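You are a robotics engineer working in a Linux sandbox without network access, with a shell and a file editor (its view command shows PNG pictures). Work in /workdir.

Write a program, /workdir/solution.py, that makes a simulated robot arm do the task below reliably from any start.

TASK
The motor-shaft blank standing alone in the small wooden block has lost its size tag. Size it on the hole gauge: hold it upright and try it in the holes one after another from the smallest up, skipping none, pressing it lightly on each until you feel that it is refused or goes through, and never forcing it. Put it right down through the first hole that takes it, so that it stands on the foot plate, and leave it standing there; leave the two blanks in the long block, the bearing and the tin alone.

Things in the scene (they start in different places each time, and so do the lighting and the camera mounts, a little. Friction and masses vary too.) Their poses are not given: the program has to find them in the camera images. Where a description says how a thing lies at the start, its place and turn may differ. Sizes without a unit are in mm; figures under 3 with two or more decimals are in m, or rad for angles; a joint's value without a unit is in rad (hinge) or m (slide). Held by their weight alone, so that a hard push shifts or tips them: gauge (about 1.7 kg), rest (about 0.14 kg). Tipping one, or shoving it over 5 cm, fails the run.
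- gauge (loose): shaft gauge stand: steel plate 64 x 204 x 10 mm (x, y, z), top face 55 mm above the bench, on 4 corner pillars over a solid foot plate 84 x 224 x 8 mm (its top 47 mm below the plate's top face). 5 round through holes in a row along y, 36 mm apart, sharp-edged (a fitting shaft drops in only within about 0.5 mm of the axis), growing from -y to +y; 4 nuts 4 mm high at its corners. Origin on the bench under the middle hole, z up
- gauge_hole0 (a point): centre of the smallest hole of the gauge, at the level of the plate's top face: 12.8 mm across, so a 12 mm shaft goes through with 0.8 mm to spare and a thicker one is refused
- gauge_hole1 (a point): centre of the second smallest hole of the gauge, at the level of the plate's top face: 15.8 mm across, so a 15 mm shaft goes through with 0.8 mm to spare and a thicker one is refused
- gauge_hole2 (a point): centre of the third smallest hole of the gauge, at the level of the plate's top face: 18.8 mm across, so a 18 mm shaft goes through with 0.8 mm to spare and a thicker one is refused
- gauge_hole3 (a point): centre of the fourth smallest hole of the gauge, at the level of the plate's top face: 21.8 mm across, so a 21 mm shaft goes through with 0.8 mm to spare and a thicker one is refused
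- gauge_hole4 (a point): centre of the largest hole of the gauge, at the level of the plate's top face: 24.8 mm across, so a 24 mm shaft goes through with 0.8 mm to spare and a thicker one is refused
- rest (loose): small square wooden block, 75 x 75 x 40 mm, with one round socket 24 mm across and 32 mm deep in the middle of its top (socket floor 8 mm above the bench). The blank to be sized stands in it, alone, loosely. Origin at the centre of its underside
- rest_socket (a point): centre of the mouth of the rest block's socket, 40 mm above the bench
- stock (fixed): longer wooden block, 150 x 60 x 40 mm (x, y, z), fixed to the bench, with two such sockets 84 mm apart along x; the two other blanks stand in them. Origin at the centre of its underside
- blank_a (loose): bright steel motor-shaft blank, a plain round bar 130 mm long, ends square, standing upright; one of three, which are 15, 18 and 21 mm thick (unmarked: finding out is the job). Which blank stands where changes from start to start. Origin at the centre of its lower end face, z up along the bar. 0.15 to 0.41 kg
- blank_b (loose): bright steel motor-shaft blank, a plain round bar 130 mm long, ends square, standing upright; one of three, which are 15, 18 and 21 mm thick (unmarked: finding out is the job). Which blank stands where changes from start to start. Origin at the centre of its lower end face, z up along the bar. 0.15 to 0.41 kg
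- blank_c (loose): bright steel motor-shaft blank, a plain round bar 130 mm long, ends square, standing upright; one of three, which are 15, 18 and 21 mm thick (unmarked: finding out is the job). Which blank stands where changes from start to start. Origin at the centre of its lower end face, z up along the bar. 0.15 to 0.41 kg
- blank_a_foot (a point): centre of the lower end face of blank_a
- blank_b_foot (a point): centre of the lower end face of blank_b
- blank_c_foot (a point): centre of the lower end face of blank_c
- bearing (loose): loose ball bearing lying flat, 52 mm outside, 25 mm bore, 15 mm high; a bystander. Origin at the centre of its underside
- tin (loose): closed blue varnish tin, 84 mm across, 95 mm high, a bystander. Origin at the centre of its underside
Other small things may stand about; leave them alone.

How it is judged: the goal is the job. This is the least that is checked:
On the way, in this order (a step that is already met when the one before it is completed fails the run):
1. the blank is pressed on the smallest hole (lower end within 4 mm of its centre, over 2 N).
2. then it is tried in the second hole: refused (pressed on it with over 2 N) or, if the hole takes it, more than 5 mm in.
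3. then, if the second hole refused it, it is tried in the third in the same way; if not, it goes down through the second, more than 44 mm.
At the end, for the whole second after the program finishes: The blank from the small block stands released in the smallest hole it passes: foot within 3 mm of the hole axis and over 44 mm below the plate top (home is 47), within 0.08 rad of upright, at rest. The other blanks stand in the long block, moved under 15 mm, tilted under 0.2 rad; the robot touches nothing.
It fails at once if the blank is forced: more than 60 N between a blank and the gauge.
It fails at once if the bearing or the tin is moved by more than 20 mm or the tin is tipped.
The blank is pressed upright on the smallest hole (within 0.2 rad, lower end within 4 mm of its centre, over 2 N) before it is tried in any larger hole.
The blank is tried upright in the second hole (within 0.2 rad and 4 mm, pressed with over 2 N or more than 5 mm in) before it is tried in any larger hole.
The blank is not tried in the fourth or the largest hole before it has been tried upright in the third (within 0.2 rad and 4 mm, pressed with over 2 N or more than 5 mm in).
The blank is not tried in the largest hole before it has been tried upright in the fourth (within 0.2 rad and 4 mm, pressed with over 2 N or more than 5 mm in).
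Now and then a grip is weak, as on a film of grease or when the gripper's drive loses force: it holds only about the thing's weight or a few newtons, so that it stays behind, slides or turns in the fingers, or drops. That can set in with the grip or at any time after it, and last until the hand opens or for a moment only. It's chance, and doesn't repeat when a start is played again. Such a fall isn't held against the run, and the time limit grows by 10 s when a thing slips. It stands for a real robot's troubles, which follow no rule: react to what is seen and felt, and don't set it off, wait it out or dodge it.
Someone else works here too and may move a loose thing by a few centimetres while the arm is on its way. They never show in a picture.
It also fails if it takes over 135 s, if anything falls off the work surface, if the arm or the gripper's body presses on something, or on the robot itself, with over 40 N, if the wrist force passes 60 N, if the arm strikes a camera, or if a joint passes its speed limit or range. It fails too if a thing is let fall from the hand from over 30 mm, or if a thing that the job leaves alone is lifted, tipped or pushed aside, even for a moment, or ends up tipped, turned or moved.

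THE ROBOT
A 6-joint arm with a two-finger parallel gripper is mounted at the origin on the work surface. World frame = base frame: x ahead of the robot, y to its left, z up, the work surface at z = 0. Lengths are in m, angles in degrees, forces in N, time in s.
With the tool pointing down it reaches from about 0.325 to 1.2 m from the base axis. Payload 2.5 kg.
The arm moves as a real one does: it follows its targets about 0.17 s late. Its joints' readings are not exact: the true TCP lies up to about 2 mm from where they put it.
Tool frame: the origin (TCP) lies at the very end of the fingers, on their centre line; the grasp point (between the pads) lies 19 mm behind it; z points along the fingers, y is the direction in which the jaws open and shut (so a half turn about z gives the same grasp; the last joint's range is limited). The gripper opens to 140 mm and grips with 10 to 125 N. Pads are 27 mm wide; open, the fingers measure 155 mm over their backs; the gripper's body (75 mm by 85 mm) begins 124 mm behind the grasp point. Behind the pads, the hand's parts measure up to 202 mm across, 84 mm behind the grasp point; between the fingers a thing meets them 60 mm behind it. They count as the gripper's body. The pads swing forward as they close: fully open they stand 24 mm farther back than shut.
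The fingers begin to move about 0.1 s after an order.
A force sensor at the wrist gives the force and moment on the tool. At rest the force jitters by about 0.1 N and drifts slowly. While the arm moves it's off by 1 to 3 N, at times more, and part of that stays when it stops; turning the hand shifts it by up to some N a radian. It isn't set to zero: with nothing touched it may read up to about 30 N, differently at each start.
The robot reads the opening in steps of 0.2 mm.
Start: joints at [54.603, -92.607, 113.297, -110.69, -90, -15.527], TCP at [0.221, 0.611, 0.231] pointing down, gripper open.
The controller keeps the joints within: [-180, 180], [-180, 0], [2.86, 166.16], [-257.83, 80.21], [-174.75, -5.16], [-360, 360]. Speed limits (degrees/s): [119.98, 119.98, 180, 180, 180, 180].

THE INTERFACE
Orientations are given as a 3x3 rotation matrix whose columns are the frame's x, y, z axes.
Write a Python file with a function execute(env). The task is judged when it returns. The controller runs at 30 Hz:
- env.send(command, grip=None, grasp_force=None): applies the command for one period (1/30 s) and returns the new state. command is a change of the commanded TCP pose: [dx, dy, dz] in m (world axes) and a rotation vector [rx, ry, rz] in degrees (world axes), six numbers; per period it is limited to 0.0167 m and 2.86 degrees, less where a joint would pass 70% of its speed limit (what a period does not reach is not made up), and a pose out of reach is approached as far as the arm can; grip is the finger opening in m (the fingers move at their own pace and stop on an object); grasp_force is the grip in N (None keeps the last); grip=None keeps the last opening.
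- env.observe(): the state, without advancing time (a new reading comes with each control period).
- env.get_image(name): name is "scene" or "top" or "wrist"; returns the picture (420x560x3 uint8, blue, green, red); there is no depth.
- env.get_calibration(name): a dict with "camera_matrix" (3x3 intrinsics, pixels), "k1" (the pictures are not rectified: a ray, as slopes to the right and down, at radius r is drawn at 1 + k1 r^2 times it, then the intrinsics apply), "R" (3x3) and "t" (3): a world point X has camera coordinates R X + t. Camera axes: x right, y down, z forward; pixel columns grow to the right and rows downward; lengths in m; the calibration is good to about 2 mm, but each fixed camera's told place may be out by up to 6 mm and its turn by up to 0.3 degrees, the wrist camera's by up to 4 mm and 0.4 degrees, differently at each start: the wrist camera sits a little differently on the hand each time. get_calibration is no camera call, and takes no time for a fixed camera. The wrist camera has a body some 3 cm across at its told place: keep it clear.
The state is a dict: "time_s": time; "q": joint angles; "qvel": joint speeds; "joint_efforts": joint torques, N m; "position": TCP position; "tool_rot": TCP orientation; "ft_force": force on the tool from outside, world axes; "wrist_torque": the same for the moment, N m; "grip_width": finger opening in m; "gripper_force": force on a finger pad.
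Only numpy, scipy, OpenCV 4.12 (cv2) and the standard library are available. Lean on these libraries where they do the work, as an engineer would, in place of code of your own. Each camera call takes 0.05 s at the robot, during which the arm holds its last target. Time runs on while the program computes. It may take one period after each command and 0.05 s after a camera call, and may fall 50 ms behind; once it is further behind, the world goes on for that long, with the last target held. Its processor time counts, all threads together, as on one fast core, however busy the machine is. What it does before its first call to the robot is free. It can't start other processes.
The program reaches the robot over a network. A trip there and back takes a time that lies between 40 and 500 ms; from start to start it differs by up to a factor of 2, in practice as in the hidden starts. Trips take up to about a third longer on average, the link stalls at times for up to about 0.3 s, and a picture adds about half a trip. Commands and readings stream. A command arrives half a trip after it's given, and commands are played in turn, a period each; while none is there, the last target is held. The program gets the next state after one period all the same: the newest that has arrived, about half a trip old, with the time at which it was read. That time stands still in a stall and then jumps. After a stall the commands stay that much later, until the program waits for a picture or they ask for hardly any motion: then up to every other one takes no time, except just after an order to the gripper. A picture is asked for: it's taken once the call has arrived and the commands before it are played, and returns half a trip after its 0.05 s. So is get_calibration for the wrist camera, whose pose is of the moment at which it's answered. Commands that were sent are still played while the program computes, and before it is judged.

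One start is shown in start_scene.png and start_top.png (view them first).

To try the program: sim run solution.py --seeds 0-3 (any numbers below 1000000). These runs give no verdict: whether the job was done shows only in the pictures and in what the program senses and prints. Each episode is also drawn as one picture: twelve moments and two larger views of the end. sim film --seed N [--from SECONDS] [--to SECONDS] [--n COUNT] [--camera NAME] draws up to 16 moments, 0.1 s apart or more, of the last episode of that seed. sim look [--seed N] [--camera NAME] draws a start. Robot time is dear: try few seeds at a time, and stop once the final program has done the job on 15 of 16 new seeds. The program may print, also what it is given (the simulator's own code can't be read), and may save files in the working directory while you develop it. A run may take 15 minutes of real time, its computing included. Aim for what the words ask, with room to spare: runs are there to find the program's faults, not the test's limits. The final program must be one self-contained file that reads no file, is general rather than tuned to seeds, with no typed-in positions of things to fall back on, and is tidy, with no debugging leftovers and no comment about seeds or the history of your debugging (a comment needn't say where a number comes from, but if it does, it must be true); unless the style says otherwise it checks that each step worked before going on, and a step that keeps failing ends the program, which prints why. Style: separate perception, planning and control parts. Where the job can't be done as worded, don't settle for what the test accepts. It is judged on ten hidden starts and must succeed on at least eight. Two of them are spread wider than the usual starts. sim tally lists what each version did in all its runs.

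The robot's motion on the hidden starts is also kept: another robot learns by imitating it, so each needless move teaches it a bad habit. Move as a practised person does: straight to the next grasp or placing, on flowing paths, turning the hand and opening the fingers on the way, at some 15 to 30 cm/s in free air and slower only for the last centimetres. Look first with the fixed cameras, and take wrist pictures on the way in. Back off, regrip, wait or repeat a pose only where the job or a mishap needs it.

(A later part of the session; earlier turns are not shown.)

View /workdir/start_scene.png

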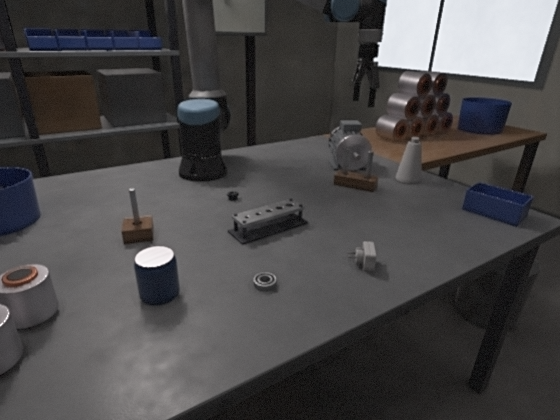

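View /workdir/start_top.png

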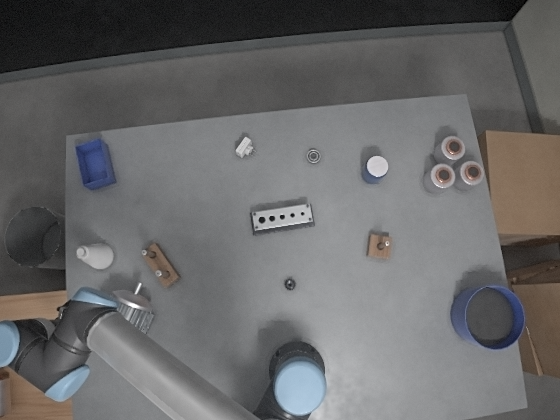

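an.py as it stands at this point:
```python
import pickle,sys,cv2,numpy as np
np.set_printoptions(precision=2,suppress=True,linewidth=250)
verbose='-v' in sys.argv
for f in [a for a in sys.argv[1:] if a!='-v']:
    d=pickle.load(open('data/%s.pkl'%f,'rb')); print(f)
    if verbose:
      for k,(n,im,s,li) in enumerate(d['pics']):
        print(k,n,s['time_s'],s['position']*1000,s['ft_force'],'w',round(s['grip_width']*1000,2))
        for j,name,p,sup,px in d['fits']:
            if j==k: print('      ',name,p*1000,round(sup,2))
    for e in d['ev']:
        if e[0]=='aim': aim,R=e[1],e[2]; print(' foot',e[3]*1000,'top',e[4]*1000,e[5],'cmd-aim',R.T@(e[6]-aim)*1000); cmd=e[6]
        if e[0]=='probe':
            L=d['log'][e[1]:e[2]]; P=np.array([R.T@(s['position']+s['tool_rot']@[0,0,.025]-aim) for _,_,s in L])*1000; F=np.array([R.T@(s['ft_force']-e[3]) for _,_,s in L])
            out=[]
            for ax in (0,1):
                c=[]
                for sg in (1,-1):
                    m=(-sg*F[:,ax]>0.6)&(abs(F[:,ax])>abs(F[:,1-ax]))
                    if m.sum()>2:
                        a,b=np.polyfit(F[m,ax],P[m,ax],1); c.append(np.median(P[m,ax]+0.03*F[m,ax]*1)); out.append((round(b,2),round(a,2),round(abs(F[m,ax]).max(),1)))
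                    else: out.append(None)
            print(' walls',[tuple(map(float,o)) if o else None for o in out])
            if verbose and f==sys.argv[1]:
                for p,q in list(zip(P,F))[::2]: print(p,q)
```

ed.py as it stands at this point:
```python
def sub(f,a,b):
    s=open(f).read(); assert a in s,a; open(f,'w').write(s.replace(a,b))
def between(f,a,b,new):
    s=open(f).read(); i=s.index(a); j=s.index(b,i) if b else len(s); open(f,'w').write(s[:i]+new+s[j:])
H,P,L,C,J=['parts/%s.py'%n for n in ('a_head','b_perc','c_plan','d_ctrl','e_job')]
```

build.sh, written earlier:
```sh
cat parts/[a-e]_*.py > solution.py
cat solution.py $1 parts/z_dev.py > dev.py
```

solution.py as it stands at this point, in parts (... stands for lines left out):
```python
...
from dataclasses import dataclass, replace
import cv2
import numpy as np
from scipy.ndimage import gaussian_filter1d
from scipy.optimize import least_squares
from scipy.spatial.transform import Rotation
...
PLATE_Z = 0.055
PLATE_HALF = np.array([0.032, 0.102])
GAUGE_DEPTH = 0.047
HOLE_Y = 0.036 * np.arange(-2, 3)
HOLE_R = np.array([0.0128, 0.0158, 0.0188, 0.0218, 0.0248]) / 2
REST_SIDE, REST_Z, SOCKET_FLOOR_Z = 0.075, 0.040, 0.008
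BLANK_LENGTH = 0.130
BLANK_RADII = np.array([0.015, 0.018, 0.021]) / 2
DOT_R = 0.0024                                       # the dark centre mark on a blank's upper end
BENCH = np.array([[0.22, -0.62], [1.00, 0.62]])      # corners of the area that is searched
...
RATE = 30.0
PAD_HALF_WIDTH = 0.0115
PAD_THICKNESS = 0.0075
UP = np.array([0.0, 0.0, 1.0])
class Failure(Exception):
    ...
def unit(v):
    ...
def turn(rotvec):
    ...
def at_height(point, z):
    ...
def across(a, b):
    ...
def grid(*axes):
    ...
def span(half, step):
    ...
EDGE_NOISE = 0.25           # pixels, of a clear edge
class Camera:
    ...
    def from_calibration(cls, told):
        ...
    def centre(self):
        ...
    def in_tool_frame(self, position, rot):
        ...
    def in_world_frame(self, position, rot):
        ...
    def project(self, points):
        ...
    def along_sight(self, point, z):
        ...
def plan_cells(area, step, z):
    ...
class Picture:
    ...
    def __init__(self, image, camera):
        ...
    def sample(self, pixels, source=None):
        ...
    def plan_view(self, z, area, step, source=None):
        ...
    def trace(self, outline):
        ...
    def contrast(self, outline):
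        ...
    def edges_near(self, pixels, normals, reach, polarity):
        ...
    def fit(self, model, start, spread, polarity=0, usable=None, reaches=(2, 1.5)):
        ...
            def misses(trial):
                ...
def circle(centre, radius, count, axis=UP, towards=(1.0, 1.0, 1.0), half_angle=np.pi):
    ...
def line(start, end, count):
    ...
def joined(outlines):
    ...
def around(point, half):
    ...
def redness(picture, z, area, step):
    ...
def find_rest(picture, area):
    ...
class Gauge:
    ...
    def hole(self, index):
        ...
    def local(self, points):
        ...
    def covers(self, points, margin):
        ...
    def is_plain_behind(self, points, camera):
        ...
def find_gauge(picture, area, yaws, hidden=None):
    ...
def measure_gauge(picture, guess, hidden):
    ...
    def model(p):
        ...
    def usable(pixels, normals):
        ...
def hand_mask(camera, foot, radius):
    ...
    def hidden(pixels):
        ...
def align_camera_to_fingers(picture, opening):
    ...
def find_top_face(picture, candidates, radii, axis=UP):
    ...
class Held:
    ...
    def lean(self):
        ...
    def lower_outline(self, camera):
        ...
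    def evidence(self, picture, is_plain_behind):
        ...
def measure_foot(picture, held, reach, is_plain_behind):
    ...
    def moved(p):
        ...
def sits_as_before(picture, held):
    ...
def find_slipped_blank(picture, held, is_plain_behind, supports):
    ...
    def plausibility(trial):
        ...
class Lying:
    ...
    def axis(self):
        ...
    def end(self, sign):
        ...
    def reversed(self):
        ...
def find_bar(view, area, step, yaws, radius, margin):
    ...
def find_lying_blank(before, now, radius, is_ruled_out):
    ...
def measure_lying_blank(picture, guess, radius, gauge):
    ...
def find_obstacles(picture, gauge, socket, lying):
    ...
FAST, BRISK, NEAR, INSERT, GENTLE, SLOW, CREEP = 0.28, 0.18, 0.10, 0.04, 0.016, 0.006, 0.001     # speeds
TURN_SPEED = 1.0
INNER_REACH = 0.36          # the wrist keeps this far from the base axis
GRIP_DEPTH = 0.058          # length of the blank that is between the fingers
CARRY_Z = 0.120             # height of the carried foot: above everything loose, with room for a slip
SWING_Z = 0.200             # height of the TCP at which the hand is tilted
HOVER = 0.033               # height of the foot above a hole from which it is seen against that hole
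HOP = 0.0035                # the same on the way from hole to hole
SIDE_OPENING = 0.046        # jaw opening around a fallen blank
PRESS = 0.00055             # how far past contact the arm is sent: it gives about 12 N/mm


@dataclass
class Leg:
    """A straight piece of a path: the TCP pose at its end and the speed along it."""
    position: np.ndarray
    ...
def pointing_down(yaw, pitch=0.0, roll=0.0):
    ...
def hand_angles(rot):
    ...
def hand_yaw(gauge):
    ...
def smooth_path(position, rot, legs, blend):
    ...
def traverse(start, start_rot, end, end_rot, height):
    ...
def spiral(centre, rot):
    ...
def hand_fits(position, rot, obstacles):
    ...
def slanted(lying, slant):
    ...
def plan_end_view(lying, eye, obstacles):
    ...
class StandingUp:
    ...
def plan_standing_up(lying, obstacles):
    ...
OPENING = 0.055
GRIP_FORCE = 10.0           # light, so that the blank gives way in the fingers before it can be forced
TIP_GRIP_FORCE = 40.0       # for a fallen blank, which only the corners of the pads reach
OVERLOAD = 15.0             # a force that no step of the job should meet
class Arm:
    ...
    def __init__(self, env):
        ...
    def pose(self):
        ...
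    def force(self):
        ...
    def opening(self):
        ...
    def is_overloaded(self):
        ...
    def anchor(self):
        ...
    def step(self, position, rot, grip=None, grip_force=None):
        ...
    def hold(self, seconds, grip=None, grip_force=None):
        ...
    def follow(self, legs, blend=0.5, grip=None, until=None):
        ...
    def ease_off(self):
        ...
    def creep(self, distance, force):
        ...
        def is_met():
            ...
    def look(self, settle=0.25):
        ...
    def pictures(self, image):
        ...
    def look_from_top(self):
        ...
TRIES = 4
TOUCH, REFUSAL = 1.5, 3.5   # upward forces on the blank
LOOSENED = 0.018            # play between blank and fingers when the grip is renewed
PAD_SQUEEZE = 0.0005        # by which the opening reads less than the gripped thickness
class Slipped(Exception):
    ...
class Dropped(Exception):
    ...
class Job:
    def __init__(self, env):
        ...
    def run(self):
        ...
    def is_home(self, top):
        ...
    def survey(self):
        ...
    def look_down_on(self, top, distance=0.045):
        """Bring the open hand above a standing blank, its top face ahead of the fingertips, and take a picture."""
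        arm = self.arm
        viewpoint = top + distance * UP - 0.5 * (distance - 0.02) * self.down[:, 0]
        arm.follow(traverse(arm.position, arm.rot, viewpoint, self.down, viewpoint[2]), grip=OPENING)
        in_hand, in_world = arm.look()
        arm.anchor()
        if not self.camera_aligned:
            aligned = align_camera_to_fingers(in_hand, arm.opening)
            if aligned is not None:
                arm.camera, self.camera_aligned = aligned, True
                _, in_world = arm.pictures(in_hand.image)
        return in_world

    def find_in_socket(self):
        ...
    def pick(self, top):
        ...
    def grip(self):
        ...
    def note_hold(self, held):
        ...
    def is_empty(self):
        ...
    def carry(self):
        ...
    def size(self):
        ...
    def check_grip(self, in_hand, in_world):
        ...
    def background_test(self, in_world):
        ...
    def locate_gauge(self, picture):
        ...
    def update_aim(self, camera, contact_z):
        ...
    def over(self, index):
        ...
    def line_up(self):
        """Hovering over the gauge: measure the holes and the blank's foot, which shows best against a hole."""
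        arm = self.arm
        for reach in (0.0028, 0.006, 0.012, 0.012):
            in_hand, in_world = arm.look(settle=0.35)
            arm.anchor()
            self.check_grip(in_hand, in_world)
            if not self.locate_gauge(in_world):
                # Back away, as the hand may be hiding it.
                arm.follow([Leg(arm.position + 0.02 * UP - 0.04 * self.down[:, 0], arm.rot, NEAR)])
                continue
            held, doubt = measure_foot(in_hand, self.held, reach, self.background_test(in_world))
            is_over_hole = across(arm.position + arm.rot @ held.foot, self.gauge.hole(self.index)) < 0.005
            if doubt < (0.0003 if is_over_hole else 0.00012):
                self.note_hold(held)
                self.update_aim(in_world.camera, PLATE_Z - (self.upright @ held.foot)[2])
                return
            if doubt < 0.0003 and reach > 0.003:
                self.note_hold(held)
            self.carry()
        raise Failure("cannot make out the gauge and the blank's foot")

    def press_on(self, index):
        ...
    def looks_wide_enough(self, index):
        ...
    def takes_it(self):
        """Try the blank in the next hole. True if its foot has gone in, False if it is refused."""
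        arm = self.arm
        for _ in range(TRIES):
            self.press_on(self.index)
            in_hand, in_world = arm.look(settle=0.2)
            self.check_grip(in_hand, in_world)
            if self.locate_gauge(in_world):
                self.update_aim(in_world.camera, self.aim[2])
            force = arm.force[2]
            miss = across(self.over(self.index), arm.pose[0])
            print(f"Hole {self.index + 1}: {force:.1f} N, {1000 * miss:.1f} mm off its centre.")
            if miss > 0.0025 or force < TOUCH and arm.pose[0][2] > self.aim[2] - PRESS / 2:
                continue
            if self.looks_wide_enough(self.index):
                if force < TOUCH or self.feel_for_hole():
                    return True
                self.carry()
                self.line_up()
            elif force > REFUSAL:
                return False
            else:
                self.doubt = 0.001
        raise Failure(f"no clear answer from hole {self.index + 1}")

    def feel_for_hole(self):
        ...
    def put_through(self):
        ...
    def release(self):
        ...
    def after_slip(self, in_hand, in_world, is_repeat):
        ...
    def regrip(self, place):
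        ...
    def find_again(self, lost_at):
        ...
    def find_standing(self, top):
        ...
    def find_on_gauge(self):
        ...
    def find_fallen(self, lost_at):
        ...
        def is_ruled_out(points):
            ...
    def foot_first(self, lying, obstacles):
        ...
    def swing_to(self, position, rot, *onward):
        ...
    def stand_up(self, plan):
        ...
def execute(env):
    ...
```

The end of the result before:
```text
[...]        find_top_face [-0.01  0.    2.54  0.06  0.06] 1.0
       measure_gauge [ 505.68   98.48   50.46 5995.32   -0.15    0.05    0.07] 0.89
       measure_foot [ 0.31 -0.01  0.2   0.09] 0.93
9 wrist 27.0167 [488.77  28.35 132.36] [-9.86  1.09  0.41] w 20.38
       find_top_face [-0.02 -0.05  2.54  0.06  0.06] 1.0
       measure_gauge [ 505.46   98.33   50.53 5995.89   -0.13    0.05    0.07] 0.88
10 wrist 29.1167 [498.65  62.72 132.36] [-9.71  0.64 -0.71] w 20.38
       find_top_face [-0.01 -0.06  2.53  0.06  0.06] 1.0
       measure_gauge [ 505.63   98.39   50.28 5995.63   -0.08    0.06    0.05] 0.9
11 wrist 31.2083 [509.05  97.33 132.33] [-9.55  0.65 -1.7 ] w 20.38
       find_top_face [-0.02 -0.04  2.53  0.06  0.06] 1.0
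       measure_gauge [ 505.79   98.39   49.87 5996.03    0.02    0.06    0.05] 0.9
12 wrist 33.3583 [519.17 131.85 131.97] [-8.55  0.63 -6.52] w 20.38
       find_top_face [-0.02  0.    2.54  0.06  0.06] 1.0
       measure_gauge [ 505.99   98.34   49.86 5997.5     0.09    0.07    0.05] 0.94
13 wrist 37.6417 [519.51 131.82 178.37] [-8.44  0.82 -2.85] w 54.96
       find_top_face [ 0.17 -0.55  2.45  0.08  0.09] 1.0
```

```bash
cd /workdir; python3 an.py -v r_015854 | cut -c1-130;  python3 -c "
import pickle,cv2,numpy as np
e=pickle.load(open('data/r_015854.pkl','rb'))
cv2.imwrite('v.png',np.hstack([cv2.resize(e['pics'][k][1][160:320,200:360],(480,480),interpolation=cv2.INTER_CUBIC) for k in (2,3,4,5)]))"; sim film --seed 20 --from 10.5 --to 18 --n 16 --camera wrist
```

View /workdir/v.png

```text
r_015854
0 top 0.5583 [220.94 611.31 231.22] [ 8.44 -1.79  1.71] w 139.92
1 wrist 6.125 [ 290.48 -377.77  183.07] [10.15 -2.34  1.61] w 54.96
       align_camera_to_fingers [0.52 0.05 0.   0.07 0.07] 0.88
       find_top_face [ 0.66 -0.19  2.43  0.07  0.08] 1.0
2 wrist 8.2083 [ 302.84 -376.7    80.22] [9.53 0.31 8.98] w 17.4
       find_top_face [0.09 0.19 2.58 0.06 0.06] 1.0
3 wrist 11.6667 [460.33 -23.07 160.11] [ 9.63 -2.56  4.35] w 18.32
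       find_top_face [ 0.01 -1.19  2.06  0.05  0.05] 1.0
       measure_gauge [439.24  69.97  55.27  21.14  -0.13   0.1    0.12] 0.88
       find_top_face [0.09 0.33 2.42 0.05 0.06] 1.0
4 wrist 13.4 [440.73  -1.91 166.38] [10.08 -2.41 -0.04] w 18.32
       find_top_face [-0.47 -1.13  1.96  0.06  0.06] 1.0
       measure_gauge [439.49  70.06  55.69  18.97  -0.12   0.06   0.05] 0.86
       find_top_face [-0.54  0.53  2.41  0.08  0.07] 1.0
5 wrist 16.675 [440.98  -1.93 127.15] [10.12 -2.34  1.73] w 0.0
6 wrist 18.8 [428.5   -1.94 230.13] [10.17 -2.33  1.74] w 54.96
       find_top_face [0.62 0.06 2.17 0.55 0.82] 0.33
       find_top_face [-0.53  0.13  2.11  0.21  0.24] 0.5
7 top 22.3167 [220.96 611.15 231.18] [ 8.51 -1.68  1.51] w 54.96
8 wrist 26.425 [259.97  24.13 230.04] [10.15 -2.35  1.79] w 54.96
9 wrist 29.6667 [364.4  -56.23  75.05] [10.25 -3.91  0.86] w 46.03
       find_top_face [-0.47  0.13  1.73  0.32  0.29] 0.75
picture: /workdir/pics/part_3_20.png
```

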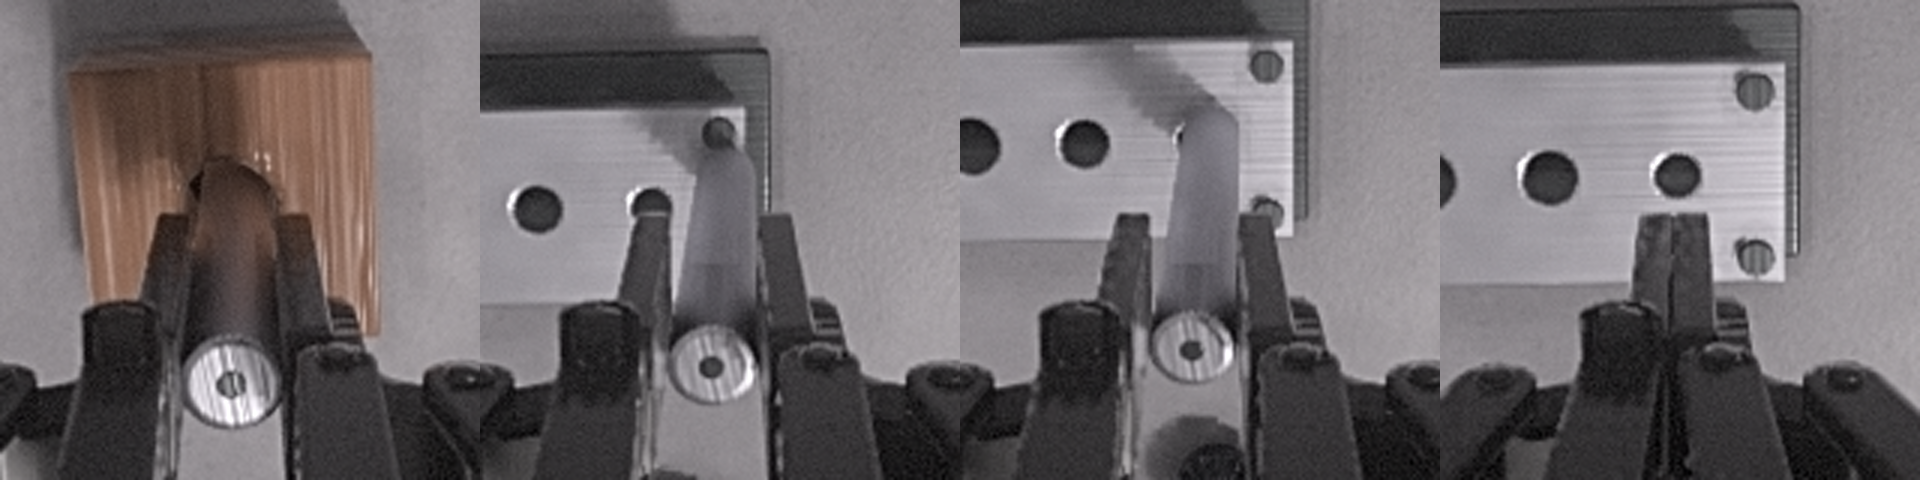

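```bash
cd /workdir; python3 - <<'E'
from ed import *
sub(J,'''            arm.anchor()
            self.check_grip(in_hand, in_world)
''','''            self.check_grip(in_hand, in_world)
            arm.anchor()
''')
sub(L,'PRESS = 0.00055 ','PRESS = 0.0006  ')
E
sh build.sh; wc -l solution.py; awk 'length>120' solution.py; cat parts/[a-d]_*.py | head -c 29000
```

```bash
cd /workdir; cat parts/[a-d]_*.py | tail -c +29001
```

```text
1161 solution.py
"""Size a motor-shaft blank on the hole gauge and leave it standing in the first hole that takes it.

The top camera finds the small block and the gauge. The wrist camera finds the blank, and later
measures the blank's foot against the holes within one picture, so that calibration errors cancel.
The wrist force tells whether a hole refuses the blank. Units: m, rad, N, s.

Parts: perception (pictures to poses), planning (poses to paths), control (paths to commands),
and the job, which ties them together.
"""
from dataclasses import dataclass, replace

import cv2
import numpy as np
from scipy.ndimage import gaussian_filter1d
from scipy.optimize import least_squares
from scipy.spatial.transform import Rotation

# The things
PLATE_Z = 0.055
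PLATE_HALF = np.array([0.032, 0.102])
GAUGE_DEPTH = 0.047
HOLE_Y = 0.036 * np.arange(-2, 3)
HOLE_R = np.array([0.0128, 0.0158, 0.0188, 0.0218, 0.0248]) / 2
REST_SIDE, REST_Z, SOCKET_FLOOR_Z = 0.075, 0.040, 0.008
BLANK_LENGTH = 0.130
BLANK_RADII = np.array([0.015, 0.018, 0.021]) / 2
DOT_R = 0.0024                                       # the dark centre mark on a blank's upper end
BENCH = np.array([[0.22, -0.62], [1.00, 0.62]])      # corners of the area that is searched

# The robot
RATE = 30.0
PAD_HALF_WIDTH = 0.0115
PAD_THICKNESS = 0.0075

UP = np.array([0.0, 0.0, 1.0])


class Failure(Exception):
    """The job cannot go on."""


def unit(v):
    return v / np.linalg.norm(v, axis=-1, keepdims=True)


def turn(rotvec):
    return Rotation.from_rotvec(rotvec).as_matrix()


def at_height(point, z):
    return np.array([point[0], point[1], z])


def across(a, b):
    """Horizontal distance between points."""
    return np.linalg.norm((a - b)[..., :2], axis=-1)


def grid(*axes):
    """All combinations of the given coordinates, one per row."""
    return np.stack(np.meshgrid(*axes, indexing="ij"), -1).reshape(-1, len(axes))


def span(half, step):
    return np.arange(-half, half + step / 2, step)


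# ------------------------------------------------------------------------------------------------
# Perception
# ------------------------------------------------------------------------------------------------

EDGE_NOISE = 0.25           # pixels, of a clear edge


@dataclass
class Camera:
    """A camera in some frame (world or tool): a point X of that frame lies at R X + t."""
    matrix: np.ndarray
    k1: float
    R: np.ndarray
    t: np.ndarray

    @classmethod
    def from_calibration(cls, told):
        return cls(np.array(told["camera_matrix"]), told["k1"], np.array(told["R"]), np.array(told["t"]))

    @property
    def centre(self):
        return -self.R.T @ self.t

    def in_tool_frame(self, position, rot):
        return replace(self, R=self.R @ rot, t=self.t + self.R @ position)

    def in_world_frame(self, position, rot):
        return replace(self, R=self.R @ rot.T, t=self.t - self.R @ rot.T @ position)

    def project(self, points):
        seen = points @ self.R.T + self.t
        slope = seen[..., :2] / seen[..., 2:]
        slope = slope * (1 + self.k1 * np.minimum((slope ** 2).sum(-1, keepdims=True), 1.5))
        return slope * np.diag(self.matrix)[:2] + self.matrix[:2, 2]

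    def along_sight(self, point, z):
        """The point at height z that is drawn on the same pixel as the given one."""
        centre = self.centre
        return centre + (point - centre) * (z - centre[2]) / (point[..., 2:] - centre[2])


def plan_cells(area, step, z):
    """The points of a horizontal plane, laid out as an image: columns along x, rows along y."""
    x, y = np.meshgrid(np.arange(area[0][0], area[1][0], step), np.arange(area[0][1], area[1][1], step))
    return np.stack([x, y, np.full_like(x, z)], -1)


class Picture:
    """An image with its camera."""

    def __init__(self, image, camera):
        self.image, self.camera = image, camera
        self.grey = cv2.cvtColor(image.astype(np.float32), cv2.COLOR_BGR2GRAY)

    def sample(self, pixels, source=None):
        pixels = pixels.astype(np.float32)
        return cv2.remap(self.grey if source is None else source, pixels[..., 0], pixels[..., 1],
                         cv2.INTER_LINEAR, borderMode=cv2.BORDER_REPLICATE)

    def plan_view(self, z, area, step, source=None):
        """The plane at height z as if seen from straight above."""
        return self.sample(self.camera.project(plan_cells(area, step, z)), source)

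    def trace(self, outline):
        """Pixels and outward normals of an outline: points and tangents, anticlockwise as seen."""
        points, tangents = outline
        pixels = self.camera.project(points)
        along = unit(self.camera.project(points + 1e-4 * tangents) - pixels)
        return pixels, np.stack([-along[..., 1], along[..., 0]], -1)

    def contrast(self, outline):
        """By how much it is brighter just outside the outline than just inside."""
        pixels, normals = self.trace(outline)
        return self.sample(pixels + normals) - self.sample(pixels - normals)

    def edges_near(self, pixels, normals, reach, polarity):
        """Offset and steepness of the best edge along each normal (polarity 0: of either sign)."""
        step = 0.125
        offsets = span(reach + 2, step)
        profiles = self.sample(pixels[:, None] + offsets[:, None] * normals[:, None])
        slopes = gaussian_filter1d(profiles, 0.6 / step, axis=1, order=1) / step
        sign = np.broadcast_to(polarity, len(pixels))[:, None]
        slopes = np.where(sign == 0, np.abs(slopes), sign * slopes)[:, np.abs(offsets) <= reach]
        best = slopes.argmax(axis=1)
        is_peak = (best > 0) & (best < slopes.shape[1] - 1)
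        return best * step - reach, slopes.max(axis=1) * is_peak

    def fit(self, model, start, spread, polarity=0, usable=None, reaches=(2, 1.5)):
        """Fit the outline model(parameters) to the edges; spread is the doubt about start.

        Returns the parameters, the share of the outline that lies on an edge, and the doubt that is left.
        """
        start, spread = np.array(start, float), np.array(spread, float)
        steps = np.zeros(len(start))
        for reach in reaches:
            pixels, normals = self.trace(model(start + steps * spread))
            used = np.all((pixels > 5) & (pixels < np.array(self.grey.shape[::-1]) - 6), axis=1)
            if usable is not None:
                used &= usable(pixels, normals)
            offsets, steepness = self.edges_near(pixels, normals, reach, polarity)
            weights = used * (steepness > 2) * steepness / (np.abs(steepness) + 12)
            edges = pixels + offsets[:, None] * normals

            def misses(trial):
                return ((self.camera.project(model(start + trial * spread)[0]) - edges) * normals).sum(1)

            result = least_squares(lambda trial: np.r_[weights * misses(trial), EDGE_NOISE * trial], steps,
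                                   loss="cauchy", f_scale=reach / 5, xtol=1e-3, ftol=1e-3)
            steps = result.x
        on_edge = (np.abs(misses(steps)) < 0.8) & (weights > 0)
        doubt = EDGE_NOISE * spread * np.sqrt(np.diag(np.linalg.pinv(result.jac.T @ result.jac)))
        return start + steps * spread, on_edge.sum() / max(used.sum(), len(used) / 3), doubt


def circle(centre, radius, count, axis=UP, towards=(1.0, 1.0, 1.0), half_angle=np.pi):
    """Outline of a circle (or of an arc about a direction); centre may be a stack of points."""
    side = unit(np.cross(axis, towards))
    front = np.cross(side, axis)
    angles = (half_angle * ((np.arange(count) + 0.5) * 2 / count - 1))[:, None]
    points = np.asarray(centre)[..., None, :] + radius * (np.cos(angles) * front + np.sin(angles) * side)
    return points, np.broadcast_to(np.cos(angles) * side - np.sin(angles) * front, points.shape)


def line(start, end, count):
    start, end = np.asarray(start, float), np.asarray(end, float)
    return np.linspace(start, end, count), np.tile(unit(end - start), (count, 1))


def joined(outlines):
    return tuple(np.concatenate(part) for part in zip(*outlines))


def around(point, half):
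    return np.array([point[:2] - half, point[:2] + half])


def redness(picture, z, area, step):
    """Plan view of how much redder (or, if negative, bluer) things are than the bench."""
    blue, _, red = cv2.split(cv2.GaussianBlur(picture.plan_view(z, area, step, picture.image), (0, 0), 1.2) + 5.0)
    tint = (red - blue) / (red + blue)
    return tint - np.median(tint)


def find_rest(picture, area):
    """Centre of the small block's socket mouth: the wood-coloured square of the right size, or None."""
    step = 0.0015
    wood = (redness(picture, REST_Z, area, step) > 0.085).astype(np.uint8)
    wood = cv2.morphologyEx(wood, cv2.MORPH_OPEN, np.ones((3, 3), np.uint8))
    found, least = None, 0.035
    for contour in cv2.findContours(wood, cv2.RETR_EXTERNAL, cv2.CHAIN_APPROX_SIMPLE)[0]:
        centre, sides, _ = cv2.minAreaRect(contour)
        misfit = np.abs(np.array(sides) * step - REST_SIDE - 0.005).sum()
        if misfit < least:
            found, least = at_height(area[0] + step * np.array(centre), REST_Z), misfit
    return found


@dataclass
class Gauge:
    centre: np.ndarray      # of the middle hole, on the plate's top face
    yaw: float

    def hole(self, index):
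        return self.centre + turn(self.yaw * UP) @ [0, HOLE_Y[index], 0]

    def local(self, points):
        return (points - self.centre) @ turn(self.yaw * UP)

    def covers(self, points, margin):
        return np.all(np.abs(self.local(points)[..., :2]) < PLATE_HALF + margin, axis=-1)

    def is_plain_behind(self, points, camera):
        """Which points are seen against bare plate or the inside of a hole, clear of any edge."""
        x, y, _ = self.local(camera.along_sight(points, self.centre[2])).T
        to_rim = np.abs(np.hypot(x[:, None], y[:, None] - HOLE_Y) - HOLE_R).min(axis=1)
        by_nut = (np.abs(x) > 0.015) & (np.abs(y) > 0.084)
        return (to_rim > 0.002) & ~by_nut & np.all(np.abs([x, y]).T < PLATE_HALF - 0.003, axis=1)


def find_gauge(picture, area, yaws, hidden=None):
    """Rough pose of the gauge, by correlating the plan view with the row of growing holes."""
    step = 0.003
    view = cv2.blur(picture.plan_view(PLATE_Z, area, step / 3), (3, 3))[::3, ::3]
    if hidden is not None:
        gaps = hidden(picture.camera.project(plan_cells(area, step / 3, PLATE_Z)[::3, ::3]))
        view = cv2.inpaint(view.astype(np.uint8), gaps.astype(np.uint8), 4, cv2.INPAINT_TELEA).astype(np.float32)
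    x, y = np.meshgrid(span(0.096, step), span(0.096, step))
    found, best = None, 0.45
    for yaw in yaws:
        across, along = x * np.cos(yaw) + y * np.sin(yaw), y * np.cos(yaw) - x * np.sin(yaw)
        plate = ((np.abs(across) < 0.019) & (np.abs(along) < 0.096)).astype(np.float32)
        pattern = -sum(np.clip((r - np.hypot(across, along - place)) / step + 0.5, 0, 1)
                       for place, r in zip(HOLE_Y, HOLE_R))
        pattern = (pattern - pattern[plate > 0].mean()) * plate
        pattern = (pattern / np.linalg.norm(pattern)).astype(np.float32)
        match, total, squares = (cv2.matchTemplate(a, b, cv2.TM_CCORR)
                                 for a, b in ((view, pattern), (view, plate), (view * view, plate)))
        variance = np.maximum(squares - total ** 2 / plate.sum(), 0) + 25 * plate.sum()
        _, score, _, corner = cv2.minMaxLoc(match / np.sqrt(variance))
        if score > best:
            centre = area[0] + step * np.array(corner) + 0.096
            found, best = Gauge(at_height(centre, PLATE_Z), yaw), score
    return found


def measure_gauge(picture, guess, hidden):
    """Exact pose of the gauge from the rims of its holes and the edges of its plate, or None."""
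    rim_points = 32
    corners = np.array([[1, -1, 0], [1, 1, 0], [-1, 1, 0], [-1, -1, 0]]) * np.append(PLATE_HALF, 0)
    points, tangents = joined([circle([0, y, 0], r, rim_points) for y, r in zip(HOLE_Y, HOLE_R)]
                              + [line(0.93 * a + 0.07 * b, 0.07 * a + 0.93 * b, count)
                                 for a, b, count in zip(corners, np.roll(corners, -1, 0), (40, 24, 40, 24))])
    on_rim = np.arange(len(points)) < rim_points * len(HOLE_R)
    widening = np.cross(tangents, UP) * on_rim[:, None]

    def model(p):
        rot = turn(p[3] * UP)
        return (points + p[4] * widening) @ rot.T + p[:3], tangents @ rot.T

    def usable(pixels, normals):
        just_outside, farther = picture.sample(pixels[None] + np.array([1.5, 4.5])[:, None, None] * normals)
        glare = on_rim & (just_outside > 1.1 * farther + 5)
        return ~glare & ~hidden(pixels)

    p, support, _ = picture.fit(model, [*guess.centre, guess.yaw, 0], [0.005, 0.005, 0.005, 0.05, 0.0005],
                                polarity=np.where(on_rim, 1, 0), usable=usable, reaches=(6, 3, 1.5, 1.5))
    return Gauge(p[:3], p[3]) if support > 0.7 else None


def hand_mask(camera, foot, radius):
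    """A test for the pixels that the fingers and the held blank hide (camera in the tool frame)."""
    tip = camera.project(np.array([PAD_HALF_WIDTH, 0, 0]))
    end = camera.project(foot)
    width = np.linalg.norm(camera.project(foot + [0, radius, 0]) - end)

    def hidden(pixels):
        u, v = pixels[..., 0], pixels[..., 1]
        fingers = (v > tip[1] - 4) & (np.abs(u - tip[0]) < 40 + 1.5 * np.maximum(v - tip[1] - 20, 0))
        blank = np.hypot(u - end[0], np.minimum(v - end[1], 0)) < width + 4
        return fingers | blank
    return hidden


def align_camera_to_fingers(picture, opening):
    """The wrist camera, shifted so that the fingertips are drawn where they are seen, or None."""
    tip_z = -0.024 * (opening / 0.140) ** 2.3
    inner, outer, x = opening / 2, opening / 2 + PAD_THICKNESS, PAD_HALF_WIDTH
    points, tangents = joined([
        line([x, outer - 0.0015, tip_z], [x, inner + 0.0015, tip_z], 8),
        line([x, -inner - 0.0015, tip_z], [x, -outer + 0.0015, tip_z], 8),
        line([x - 0.002, inner, tip_z], [0.002 - x, inner, tip_z], 10),
        line([0.002 - x, -inner, tip_z], [x - 0.002, -inner, tip_z], 10),
        line([x, outer, tip_z - 0.016], [x, outer, tip_z - 0.002], 6),
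        line([x, -outer, tip_z - 0.002], [x, -outer, tip_z - 0.016], 6)])
    shifts = grid(span(0.007, 0.0005), span(0.007, 0.0005), [0.0])
    scores = np.clip(picture.contrast((points + shifts[:, None], tangents)), -10, 25).mean(axis=1)
    shift, support, _ = picture.fit(lambda p: (points + p, tangents), shifts[scores.argmax()],
                                    [0.003, 0.003, 0], polarity=1)
    return replace(picture.camera, t=picture.camera.t + picture.camera.R @ shift) if support > 0.5 else None


def find_top_face(picture, candidates, radii, axis=UP):
    """Centre of a blank's top face, a disc with a dark dot, among the candidate points, or None."""
    dot = np.clip(picture.contrast(circle(candidates, DOT_R, 12, axis)), -30, 30).mean(axis=1)
    likely = np.argsort(dot)[-300:]
    rim = np.max([np.minimum(np.abs(picture.contrast(circle(candidates[likely], radius - 0.0003, 32, axis))), 30)
                  .mean(axis=1) for radius in radii], axis=0)
    best = (dot[likely] + rim).argmax()
    start = candidates[likely[best]]
    in_face = np.linalg.svd([axis])[2][1:]
    p, support, _ = picture.fit(lambda p: circle(start + p[:2] @ in_face, p[2], 24, axis), [0, 0, DOT_R],
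                                [0.002, 0.002, 0.0003], polarity=1)
    is_clear = support > 0.7 and dot[likely[best]] > 8 and rim[best] > 8 and abs(p[2] - DOT_R) < 0.0005
    return start + p[:2] @ in_face if is_clear else None


@dataclass
class Held:
    """The blank between the fingers: its two ends in the tool frame."""
    top: np.ndarray
    foot: np.ndarray
    radius: float

    @property
    def lean(self):
        """Its angle to the fingers, about the direction in which the jaws shut."""
        return np.arctan2(self.foot[0] - self.top[0], self.foot[2] - self.top[2])

    def lower_outline(self, camera):
        """The near half of its foot's rim, and the sides above that."""
        axis = unit(self.top - self.foot)
        arc, tangents = circle(self.foot, self.radius, 30, axis, camera.centre - self.foot, 1.45)
        return joined([(arc, tangents), line(arc[0] + 0.035 * axis, arc[0], 10),
                       line(arc[-1], arc[-1] + 0.035 * axis, 10)])

    def evidence(self, picture, is_plain_behind):
        """How clearly the picture shows the front of the foot's rim here.

        The bright blank mirrors its surroundings, so its outline counts only against a plain background.
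        """
        points, tangents = (part[5:25] for part in self.lower_outline(picture.camera))
        contrast = np.abs(picture.contrast((points[None], tangents[None])))[0]
        return np.mean(np.clip(contrast - 3, 0, 30) * is_plain_behind(points))


def measure_foot(picture, held, reach, is_plain_behind):
    """The held blank with its foot, sought within reach, fitted to the picture; and the doubt about it."""
    def moved(p):
        return replace(held, foot=held.foot + [p[0], p[1], 0])

    start = max(([x, 0.0] for x in span(reach, 0.0004)),
                key=lambda p: moved(p).evidence(picture, is_plain_behind) - 200 * abs(p[0]))
    plain = is_plain_behind(moved(start).lower_outline(picture.camera)[0])
    p, _, doubt = picture.fit(lambda p: moved(p).lower_outline(picture.camera), start, [0.001, 0.0005],
                              usable=lambda *_: plain, reaches=(2, 1.5, 1.5))
    return moved(p), doubt.max()


def sits_as_before(picture, held):
    """Whether the held blank's top face is still where it was."""
    top = find_top_face(picture, held.top + grid(span(0.002, 0.0005), span(0.001, 0.0005), [0.0]), [held.radius], -UP)
    return top is not None and np.linalg.norm(top - held.top) < 0.0004


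def find_slipped_blank(picture, held, is_plain_behind, supports):
    """The held blank after it has slid along its axis and turned about the middle of the grip, or None.

    Its top face leaves open how much of each. That is settled by the foot's outline, by the surfaces that
    the foot may be felt to stand on (supports, along the tool's z), and by a turn being the less likely.
    """
    top = find_top_face(picture, grid(span(0.024, 0.0005), held.top[1] + span(0.0005, 0.0005),
                                      np.arange(-0.078, 0.0, 0.002)), [held.radius], -UP)
    if top is None:
        return None
    pivot_x = held.top[0] - held.top[2] / 2 * np.tan(held.lean)
    at_tips = picture.camera.along_sight(top, 0.0)
    sight = picture.camera.along_sight(top, 1.0) - at_tips
    trials = []
    for lean in held.lean + span(0.2, 0.004):
        z = (pivot_x - at_tips[0]) / (sight[0] - np.tan(lean) / 2)
        if -0.085 < z < 0:
            upper = at_tips + z * sight
            length = [BLANK_LENGTH * np.sin(lean), held.foot[1] - held.top[1], BLANK_LENGTH * np.cos(lean)]
            trials.append(Held(upper, upper + length, held.radius))

    def plausibility(trial):
        gap = min([abs(trial.foot[2] - z) for z in supports] + [0.006])
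        return trial.evidence(picture, is_plain_behind) - 70 * abs(trial.lean - held.lean) - 3000 * gap

    return max(trials, key=plausibility, default=None)


@dataclass
class Lying:
    """A blank that lies on the bench."""
    centre: np.ndarray
    yaw: float

    @property
    def axis(self):
        return np.array([np.cos(self.yaw), np.sin(self.yaw), 0.0])

    def end(self, sign):
        return self.centre + sign * BLANK_LENGTH / 2 * self.axis

    def reversed(self):
        return Lying(self.centre, self.yaw + np.pi)


def find_bar(view, area, step, yaws, radius, margin):
    """The lying blank that stands out most brightly from the margin around it in a plan view, or None."""
    x, y = np.meshgrid(span(0.09, step), span(0.09, step))
    found, best = None, 14.0
    for yaw in yaws:
        along, across = np.abs([x * np.cos(yaw) + y * np.sin(yaw), y * np.cos(yaw) - x * np.sin(yaw)])
        bar = (along < BLANK_LENGTH / 2) & (across < 0.8 * radius)
        surround = (along < BLANK_LENGTH / 2 + margin) & (across < radius + margin) & ~bar
        _, score, _, place = cv2.minMaxLoc(cv2.filter2D(view, -1, bar / bar.sum() - surround / surround.sum()))
        if score > best:
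            found, best = Lying(at_height(area[0] + step * np.array(place), radius), yaw), score
    return found


def find_lying_blank(before, now, radius, is_ruled_out):
    """Rough pose of a fallen blank: a bright bar where two top pictures differ, or None."""
    step = 0.002
    change = np.abs(cv2.GaussianBlur(now.grey - before.grey, (0, 0), 0.7))
    is_new = cv2.dilate(now.plan_view(radius, BENCH, step, change), np.ones((7, 7))) > 10
    view = now.plan_view(radius, BENCH, step)
    view = np.clip(view - cv2.medianBlur(view.astype(np.uint8), 31), -30, 30)
    view *= is_new & ~is_ruled_out(plan_cells(BENCH, step, radius))
    return find_bar(view, BENCH, step, np.radians(np.arange(0, 180, 4)), radius, 0.006)


def measure_lying_blank(picture, guess, radius, gauge):
    """Its pose from a wrist picture, in which it is a bright band between darker flanks, or None."""
    step, area = 0.001, around(guess.centre, 0.1)
    view = picture.plan_view(radius, area, step)
    bench = np.median(view)
    view[gauge.covers(picture.camera.along_sight(plan_cells(area, step, radius), PLATE_Z), 0.005)] = bench
    return find_bar(np.clip(view, 0.6 * bench, 1.2 * bench), area, step, guess.yaw + span(0.16, 0.02), radius, 0.003)


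def find_obstacles(picture, gauge, socket, lying):
    """Points in whatever stands on the bench: the gauge, coloured things (tall) and other marks (low)."""
    step = 0.004
    grey = cv2.GaussianBlur(picture.plan_view(0.02, BENCH, step), (0, 0), 1).astype(np.uint8)
    cells = plan_cells(BENCH, step, 0.0)
    offsets = np.abs((cells - lying.centre) @ turn(lying.yaw * UP))
    unknown = ((offsets[..., 0] > 0.085) | (offsets[..., 1] > 0.025)) & ~gauge.covers(cells, 0.025)
    is_mark, is_coloured = (cv2.dilate((test & unknown).astype(np.uint8), np.ones((5, 5))) > 0 for test in
                            (cv2.absdiff(grey, cv2.medianBlur(grey, 31)) > 45,
                             np.abs(redness(picture, 0.02, BENCH, step)) > 0.1))
    by_socket = across(cells, socket) < 0.08
    heights = np.select([gauge.covers(cells, 0.0), gauge.covers(cells, 0.01), is_coloured & by_socket,
                         is_coloured, is_mark], [0.06, 0.01, REST_Z, 0.14, 0.03])
    return np.concatenate([cells[heights >= z] + z * UP for z in np.arange(0.005, 0.14, 0.01)])


# ------------------------------------------------------------------------------------------------
# Planning
# ------------------------------------------------------------------------------------------------

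FAST, BRISK, NEAR, INSERT, GENTLE, SLOW, CREEP = 0.28, 0.18, 0.10, 0.04, 0.016, 0.006, 0.001     # speeds
TURN_SPEED = 1.0
INNER_REACH = 0.36          # the wrist keeps this far from the base axis
GRIP_DEPTH = 0.058          # length of the blank that is between the fingers
CARRY_Z = 0.120             # height of the carried foot: above everything loose, with room for a slip
SWING_Z = 0.200             # height of the TCP at which the hand is tilted
HOVER = 0.033               # height of the foot above a hole from which it is seen against that hole
HOP = 0.0035                # the same on the way from hole to hole
SIDE_OPENING = 0.046        # jaw opening around a fallen blank
PRESS = 0.0006              # how far past contact the arm is sent: it gives about 12 N/mm


@dataclass
class Leg:
    """A straight piece of a path: the TCP pose at its end and the speed along it."""
    position: np.ndarray
    rot: np.ndarray
    speed: float


def pointing_down(yaw, pitch=0.0, roll=0.0):
    return Rotation.from_euler("ZYX", [yaw, pitch, roll]).as_matrix() * [1, -1, -1]


def hand_angles(rot):
    """The inverse of pointing_down. Paths run evenly in these angles, so the last joint never winds up."""
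    return Rotation.from_matrix(rot * [1, -1, -1]).as_euler("ZYX")


def hand_yaw(gauge):
    """Jaws along the row of holes, camera on the far side: it then sees the whole row beside the blank."""
    outward = np.arctan2(gauge.centre[1], gauge.centre[0])
    return outward + (gauge.yaw - outward + np.pi / 2) % np.pi - np.pi / 2


def smooth_path(position, rot, legs, blend):
    """TCP poses, one per period, along the legs; starts, corners and stops are spread over blend seconds."""
    knots, times = [np.r_[position, hand_angles(rot)]], [0.0]
    for leg in legs:
        knot = np.r_[leg.position, hand_angles(leg.rot)]
        change = knot - knots[-1]
        times.append(times[-1] + max(np.linalg.norm(change[:3]) / leg.speed,
                                     np.linalg.norm(change[3:]) / TURN_SPEED, 1e-6))
        knots.append(knot)
    window = np.hanning(round(blend * RATE) + 2)[1:-1]
    clock = np.arange(2 - len(window), np.ceil(times[-1] * RATE) + len(window)) / RATE
    path = np.stack([np.convolve(np.interp(clock, times, values), window / window.sum(), "valid")
                     for values in np.transpose(knots)], axis=1)
    return [(row[:3], pointing_down(*row[3:])) for row in path]


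def traverse(start, start_rot, end, end_rot, height):
    """Legs that rise straight to a height, cross over while turning the hand, and slope down to the end."""
    height = max(height, start[2], end[2])
    first, last = at_height(start, height), at_height(end, height)
    distance = np.linalg.norm(last - first)
    last += (first - last) * min(0.6 * (height - end[2]) / max(distance, 1e-6), 0.5)
    least_reach = min(INNER_REACH, np.linalg.norm(first[:2]), np.linalg.norm(last[:2]))
    legs = [Leg(first, start_rot, BRISK)]
    for step in np.linspace(np.r_[first, hand_angles(start_rot)], np.r_[last, hand_angles(end_rot)], 9)[1:]:
        step[:2] *= max(1.0, least_reach / np.linalg.norm(step[:2]))
        legs.append(Leg(step[:3], pointing_down(*step[3:]), FAST))
    return legs + [Leg(end, end_rot, BRISK)]


def spiral(centre, rot):
    """Legs that slide outwards around a point, in turns closer than the clearance of a hole."""
    pitch, radius = 0.0005, 0.0016
    angles = np.arange(0, 2 * np.pi * radius / pitch, 0.3)
    return [Leg(centre + pitch * a / (2 * np.pi) * np.array([np.cos(a), np.sin(a), 0]), rot, 0.004) for a in angles]


def hand_fits(position, rot, obstacles):
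    """Whether the arm reaches a pose, with the half-open hand and its camera clear of the obstacles."""
    x, y, z = ((obstacles - position) @ rot).T
    pads = (z < 0.002) & (z > -0.06) & (np.abs(x) < 0.016) & (np.abs(y) < SIDE_OPENING / 2 + 0.01)
    links = (z <= -0.06) & (z > -0.143) & (np.abs(x) < 0.025) & (np.abs(y) < 0.075)
    body = (z <= -0.143) & (z > -0.35) & (x > -0.05) & (x < 0.11) & (np.abs(y) < 0.055)
    wrist = position - 0.33 * rot[:, 2]
    return INNER_REACH < np.linalg.norm(wrist[:2]) < 1.05 and not np.any(pads | links | body)


def slanted(lying, slant):
    """Hand orientation with the fingers slanting along a fallen blank's axis, the camera trailing."""
    return pointing_down(lying.yaw + np.pi, slant)


def plan_end_view(lying, eye, obstacles):
    """A TCP pose from which the camera (at eye, in the tool frame) sees a fallen blank's rear end, or None."""
    for slant in (0.6, 0.45, 0.3):
        rot = slanted(lying, slant)
        position = lying.end(-1) - 0.08 * rot[:, 2]
        sight, offsets = unit(position + rot @ eye - lying.end(-1)), obstacles - lying.end(-1)
        in_the_way = (offsets @ sight > 0.01) & (np.linalg.norm(np.cross(offsets, sight), axis=1) < 0.01)
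        if hand_fits(position, rot, obstacles) and not in_the_way.any():
            return position, rot
    return None


@dataclass
class StandingUp:
    """TCP poses for standing a fallen blank up where it lies."""
    take: np.ndarray
    take_rot: np.ndarray
    put: np.ndarray
    put_rot: np.ndarray
    effort: float


def plan_standing_up(lying, obstacles):
    """The easiest way to grip a fallen blank aslant and turn its front end down, or None."""
    plans = []
    for slant, offset in grid([0.7, 0.5, 0.3], [0.0, -0.02, 0.02]):
        take_rot = slanted(lying, slant)
        take = at_height(lying.centre + (offset + 0.01) * lying.axis, 0.003 + 0.0135 * np.sin(slant))
        if not hand_fits(take, take_rot, obstacles):
            continue
        foot = take_rot.T @ (lying.end(1) - take)
        for swing in np.radians(np.arange(-120, 121, 30)):
            put_rot = turn(swing * UP) @ slanted(lying, slant - np.pi / 2)
            put = at_height(lying.centre, 0) - put_rot @ foot
            if hand_fits(put, put_rot, obstacles):
                yawing = abs(hand_angles(put_rot)[0] - hand_angles(take_rot)[0])
                plans.append(StandingUp(take, take_rot, put, put_rot, yawing + 100 * abs(offset) - 10 * slant))
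    return min(plans, key=lambd
```

```text
a plan: plan.effort, default=None)


# ------------------------------------------------------------------------------------------------
# Control
# ------------------------------------------------------------------------------------------------

OPENING = 0.055
GRIP_FORCE = 10.0           # light, so that the blank gives way in the fingers before it can be forced
TIP_GRIP_FORCE = 40.0       # for a fallen blank, which only the corners of the pads reach
OVERLOAD = 15.0             # a force that no step of the job should meet


class Arm:
    """Streams poses and grip orders to the robot, and takes pictures."""

    def __init__(self, env):
        self.env = env
        told = env.get_calibration("wrist")
        self.state = env.observe()
        self.camera = Camera.from_calibration(told).in_tool_frame(*self.pose)
        self.anchor()

    @property
    def pose(self):
        """The TCP pose as last read; position and rot are its target."""
        return np.array(self.state["position"]), np.array(self.state["tool_rot"])

    @property
    def force(self):
        return np.array(self.state["ft_force"]) - self.force_zero

    @property
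    def opening(self):
        return self.state["grip_width"]

    def is_overloaded(self):
        return np.linalg.norm(self.force) > OVERLOAD

    def anchor(self):
        """At rest and touching nothing: take the readings as the target and as the zero of the force."""
        self.position, self.rot = self.pose
        self.force_zero = np.array(self.state["ft_force"])

    def step(self, position, rot, grip=None, grip_force=None):
        turning = Rotation.from_matrix(rot @ self.rot.T).as_rotvec(degrees=True)
        self.state = self.env.send([*(position - self.position), *turning], grip=grip, grasp_force=grip_force)
        self.position, self.rot = position, rot

    def hold(self, seconds, grip=None, grip_force=None):
        self.step(self.position, self.rot, grip, grip_force)
        for _ in range(round(seconds * RATE) - 1):
            self.step(self.position, self.rot)

    def follow(self, legs, blend=0.5, grip=None, until=None):
        """Run along the legs. Returns the state in which until() came true, or None at their end."""
        for position, rot in smooth_path(self.position, self.rot, legs, blend):
            velocity = position - self.position
            self.step(position, rot, grip)
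            grip = None
            if until is not None and until():
                trigger = self.state
                for share in np.linspace(1, 0, 2 + int(np.linalg.norm(velocity) / 0.001))[1:-1]:
                    self.step(self.position + share * velocity, self.rot)
                return trigger
        return None

    def ease_off(self):
        """Take the load off a contact, by making the height that has been reached the target."""
        self.follow([Leg(at_height(self.position, self.pose[0][2]), self.rot, INSERT)], 0.1)

    def creep(self, distance, force):
        """Feel downwards. Returns the TCP height at which the force was met, or None."""
        def is_met():
            # Readings come late, and those from the faster move before are noisy.
            return self.force[2] > force and np.abs(self.state["qvel"]).max() < 1.0

        trigger = self.follow([Leg(self.position - distance * UP, self.rot, CREEP)], 0.04, until=is_met)
        return None if trigger is None else trigger["position"][2]

    def look(self, settle=0.25):
        """A wrist picture, once the arm has caught up, with its camera in the tool and in the world frame."""
        self.hold(settle)
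        image = self.env.get_image("wrist")
        self.state = self.env.observe()
        return self.pictures(image)

    def pictures(self, image):
        return Picture(image, self.camera), Picture(image, self.camera.in_world_frame(*self.pose))

    def look_from_top(self):
        picture = Picture(self.env.get_image("top"), Camera.from_calibration(self.env.get_calibration("top")))
        self.state = self.env.observe()
        return picture
```

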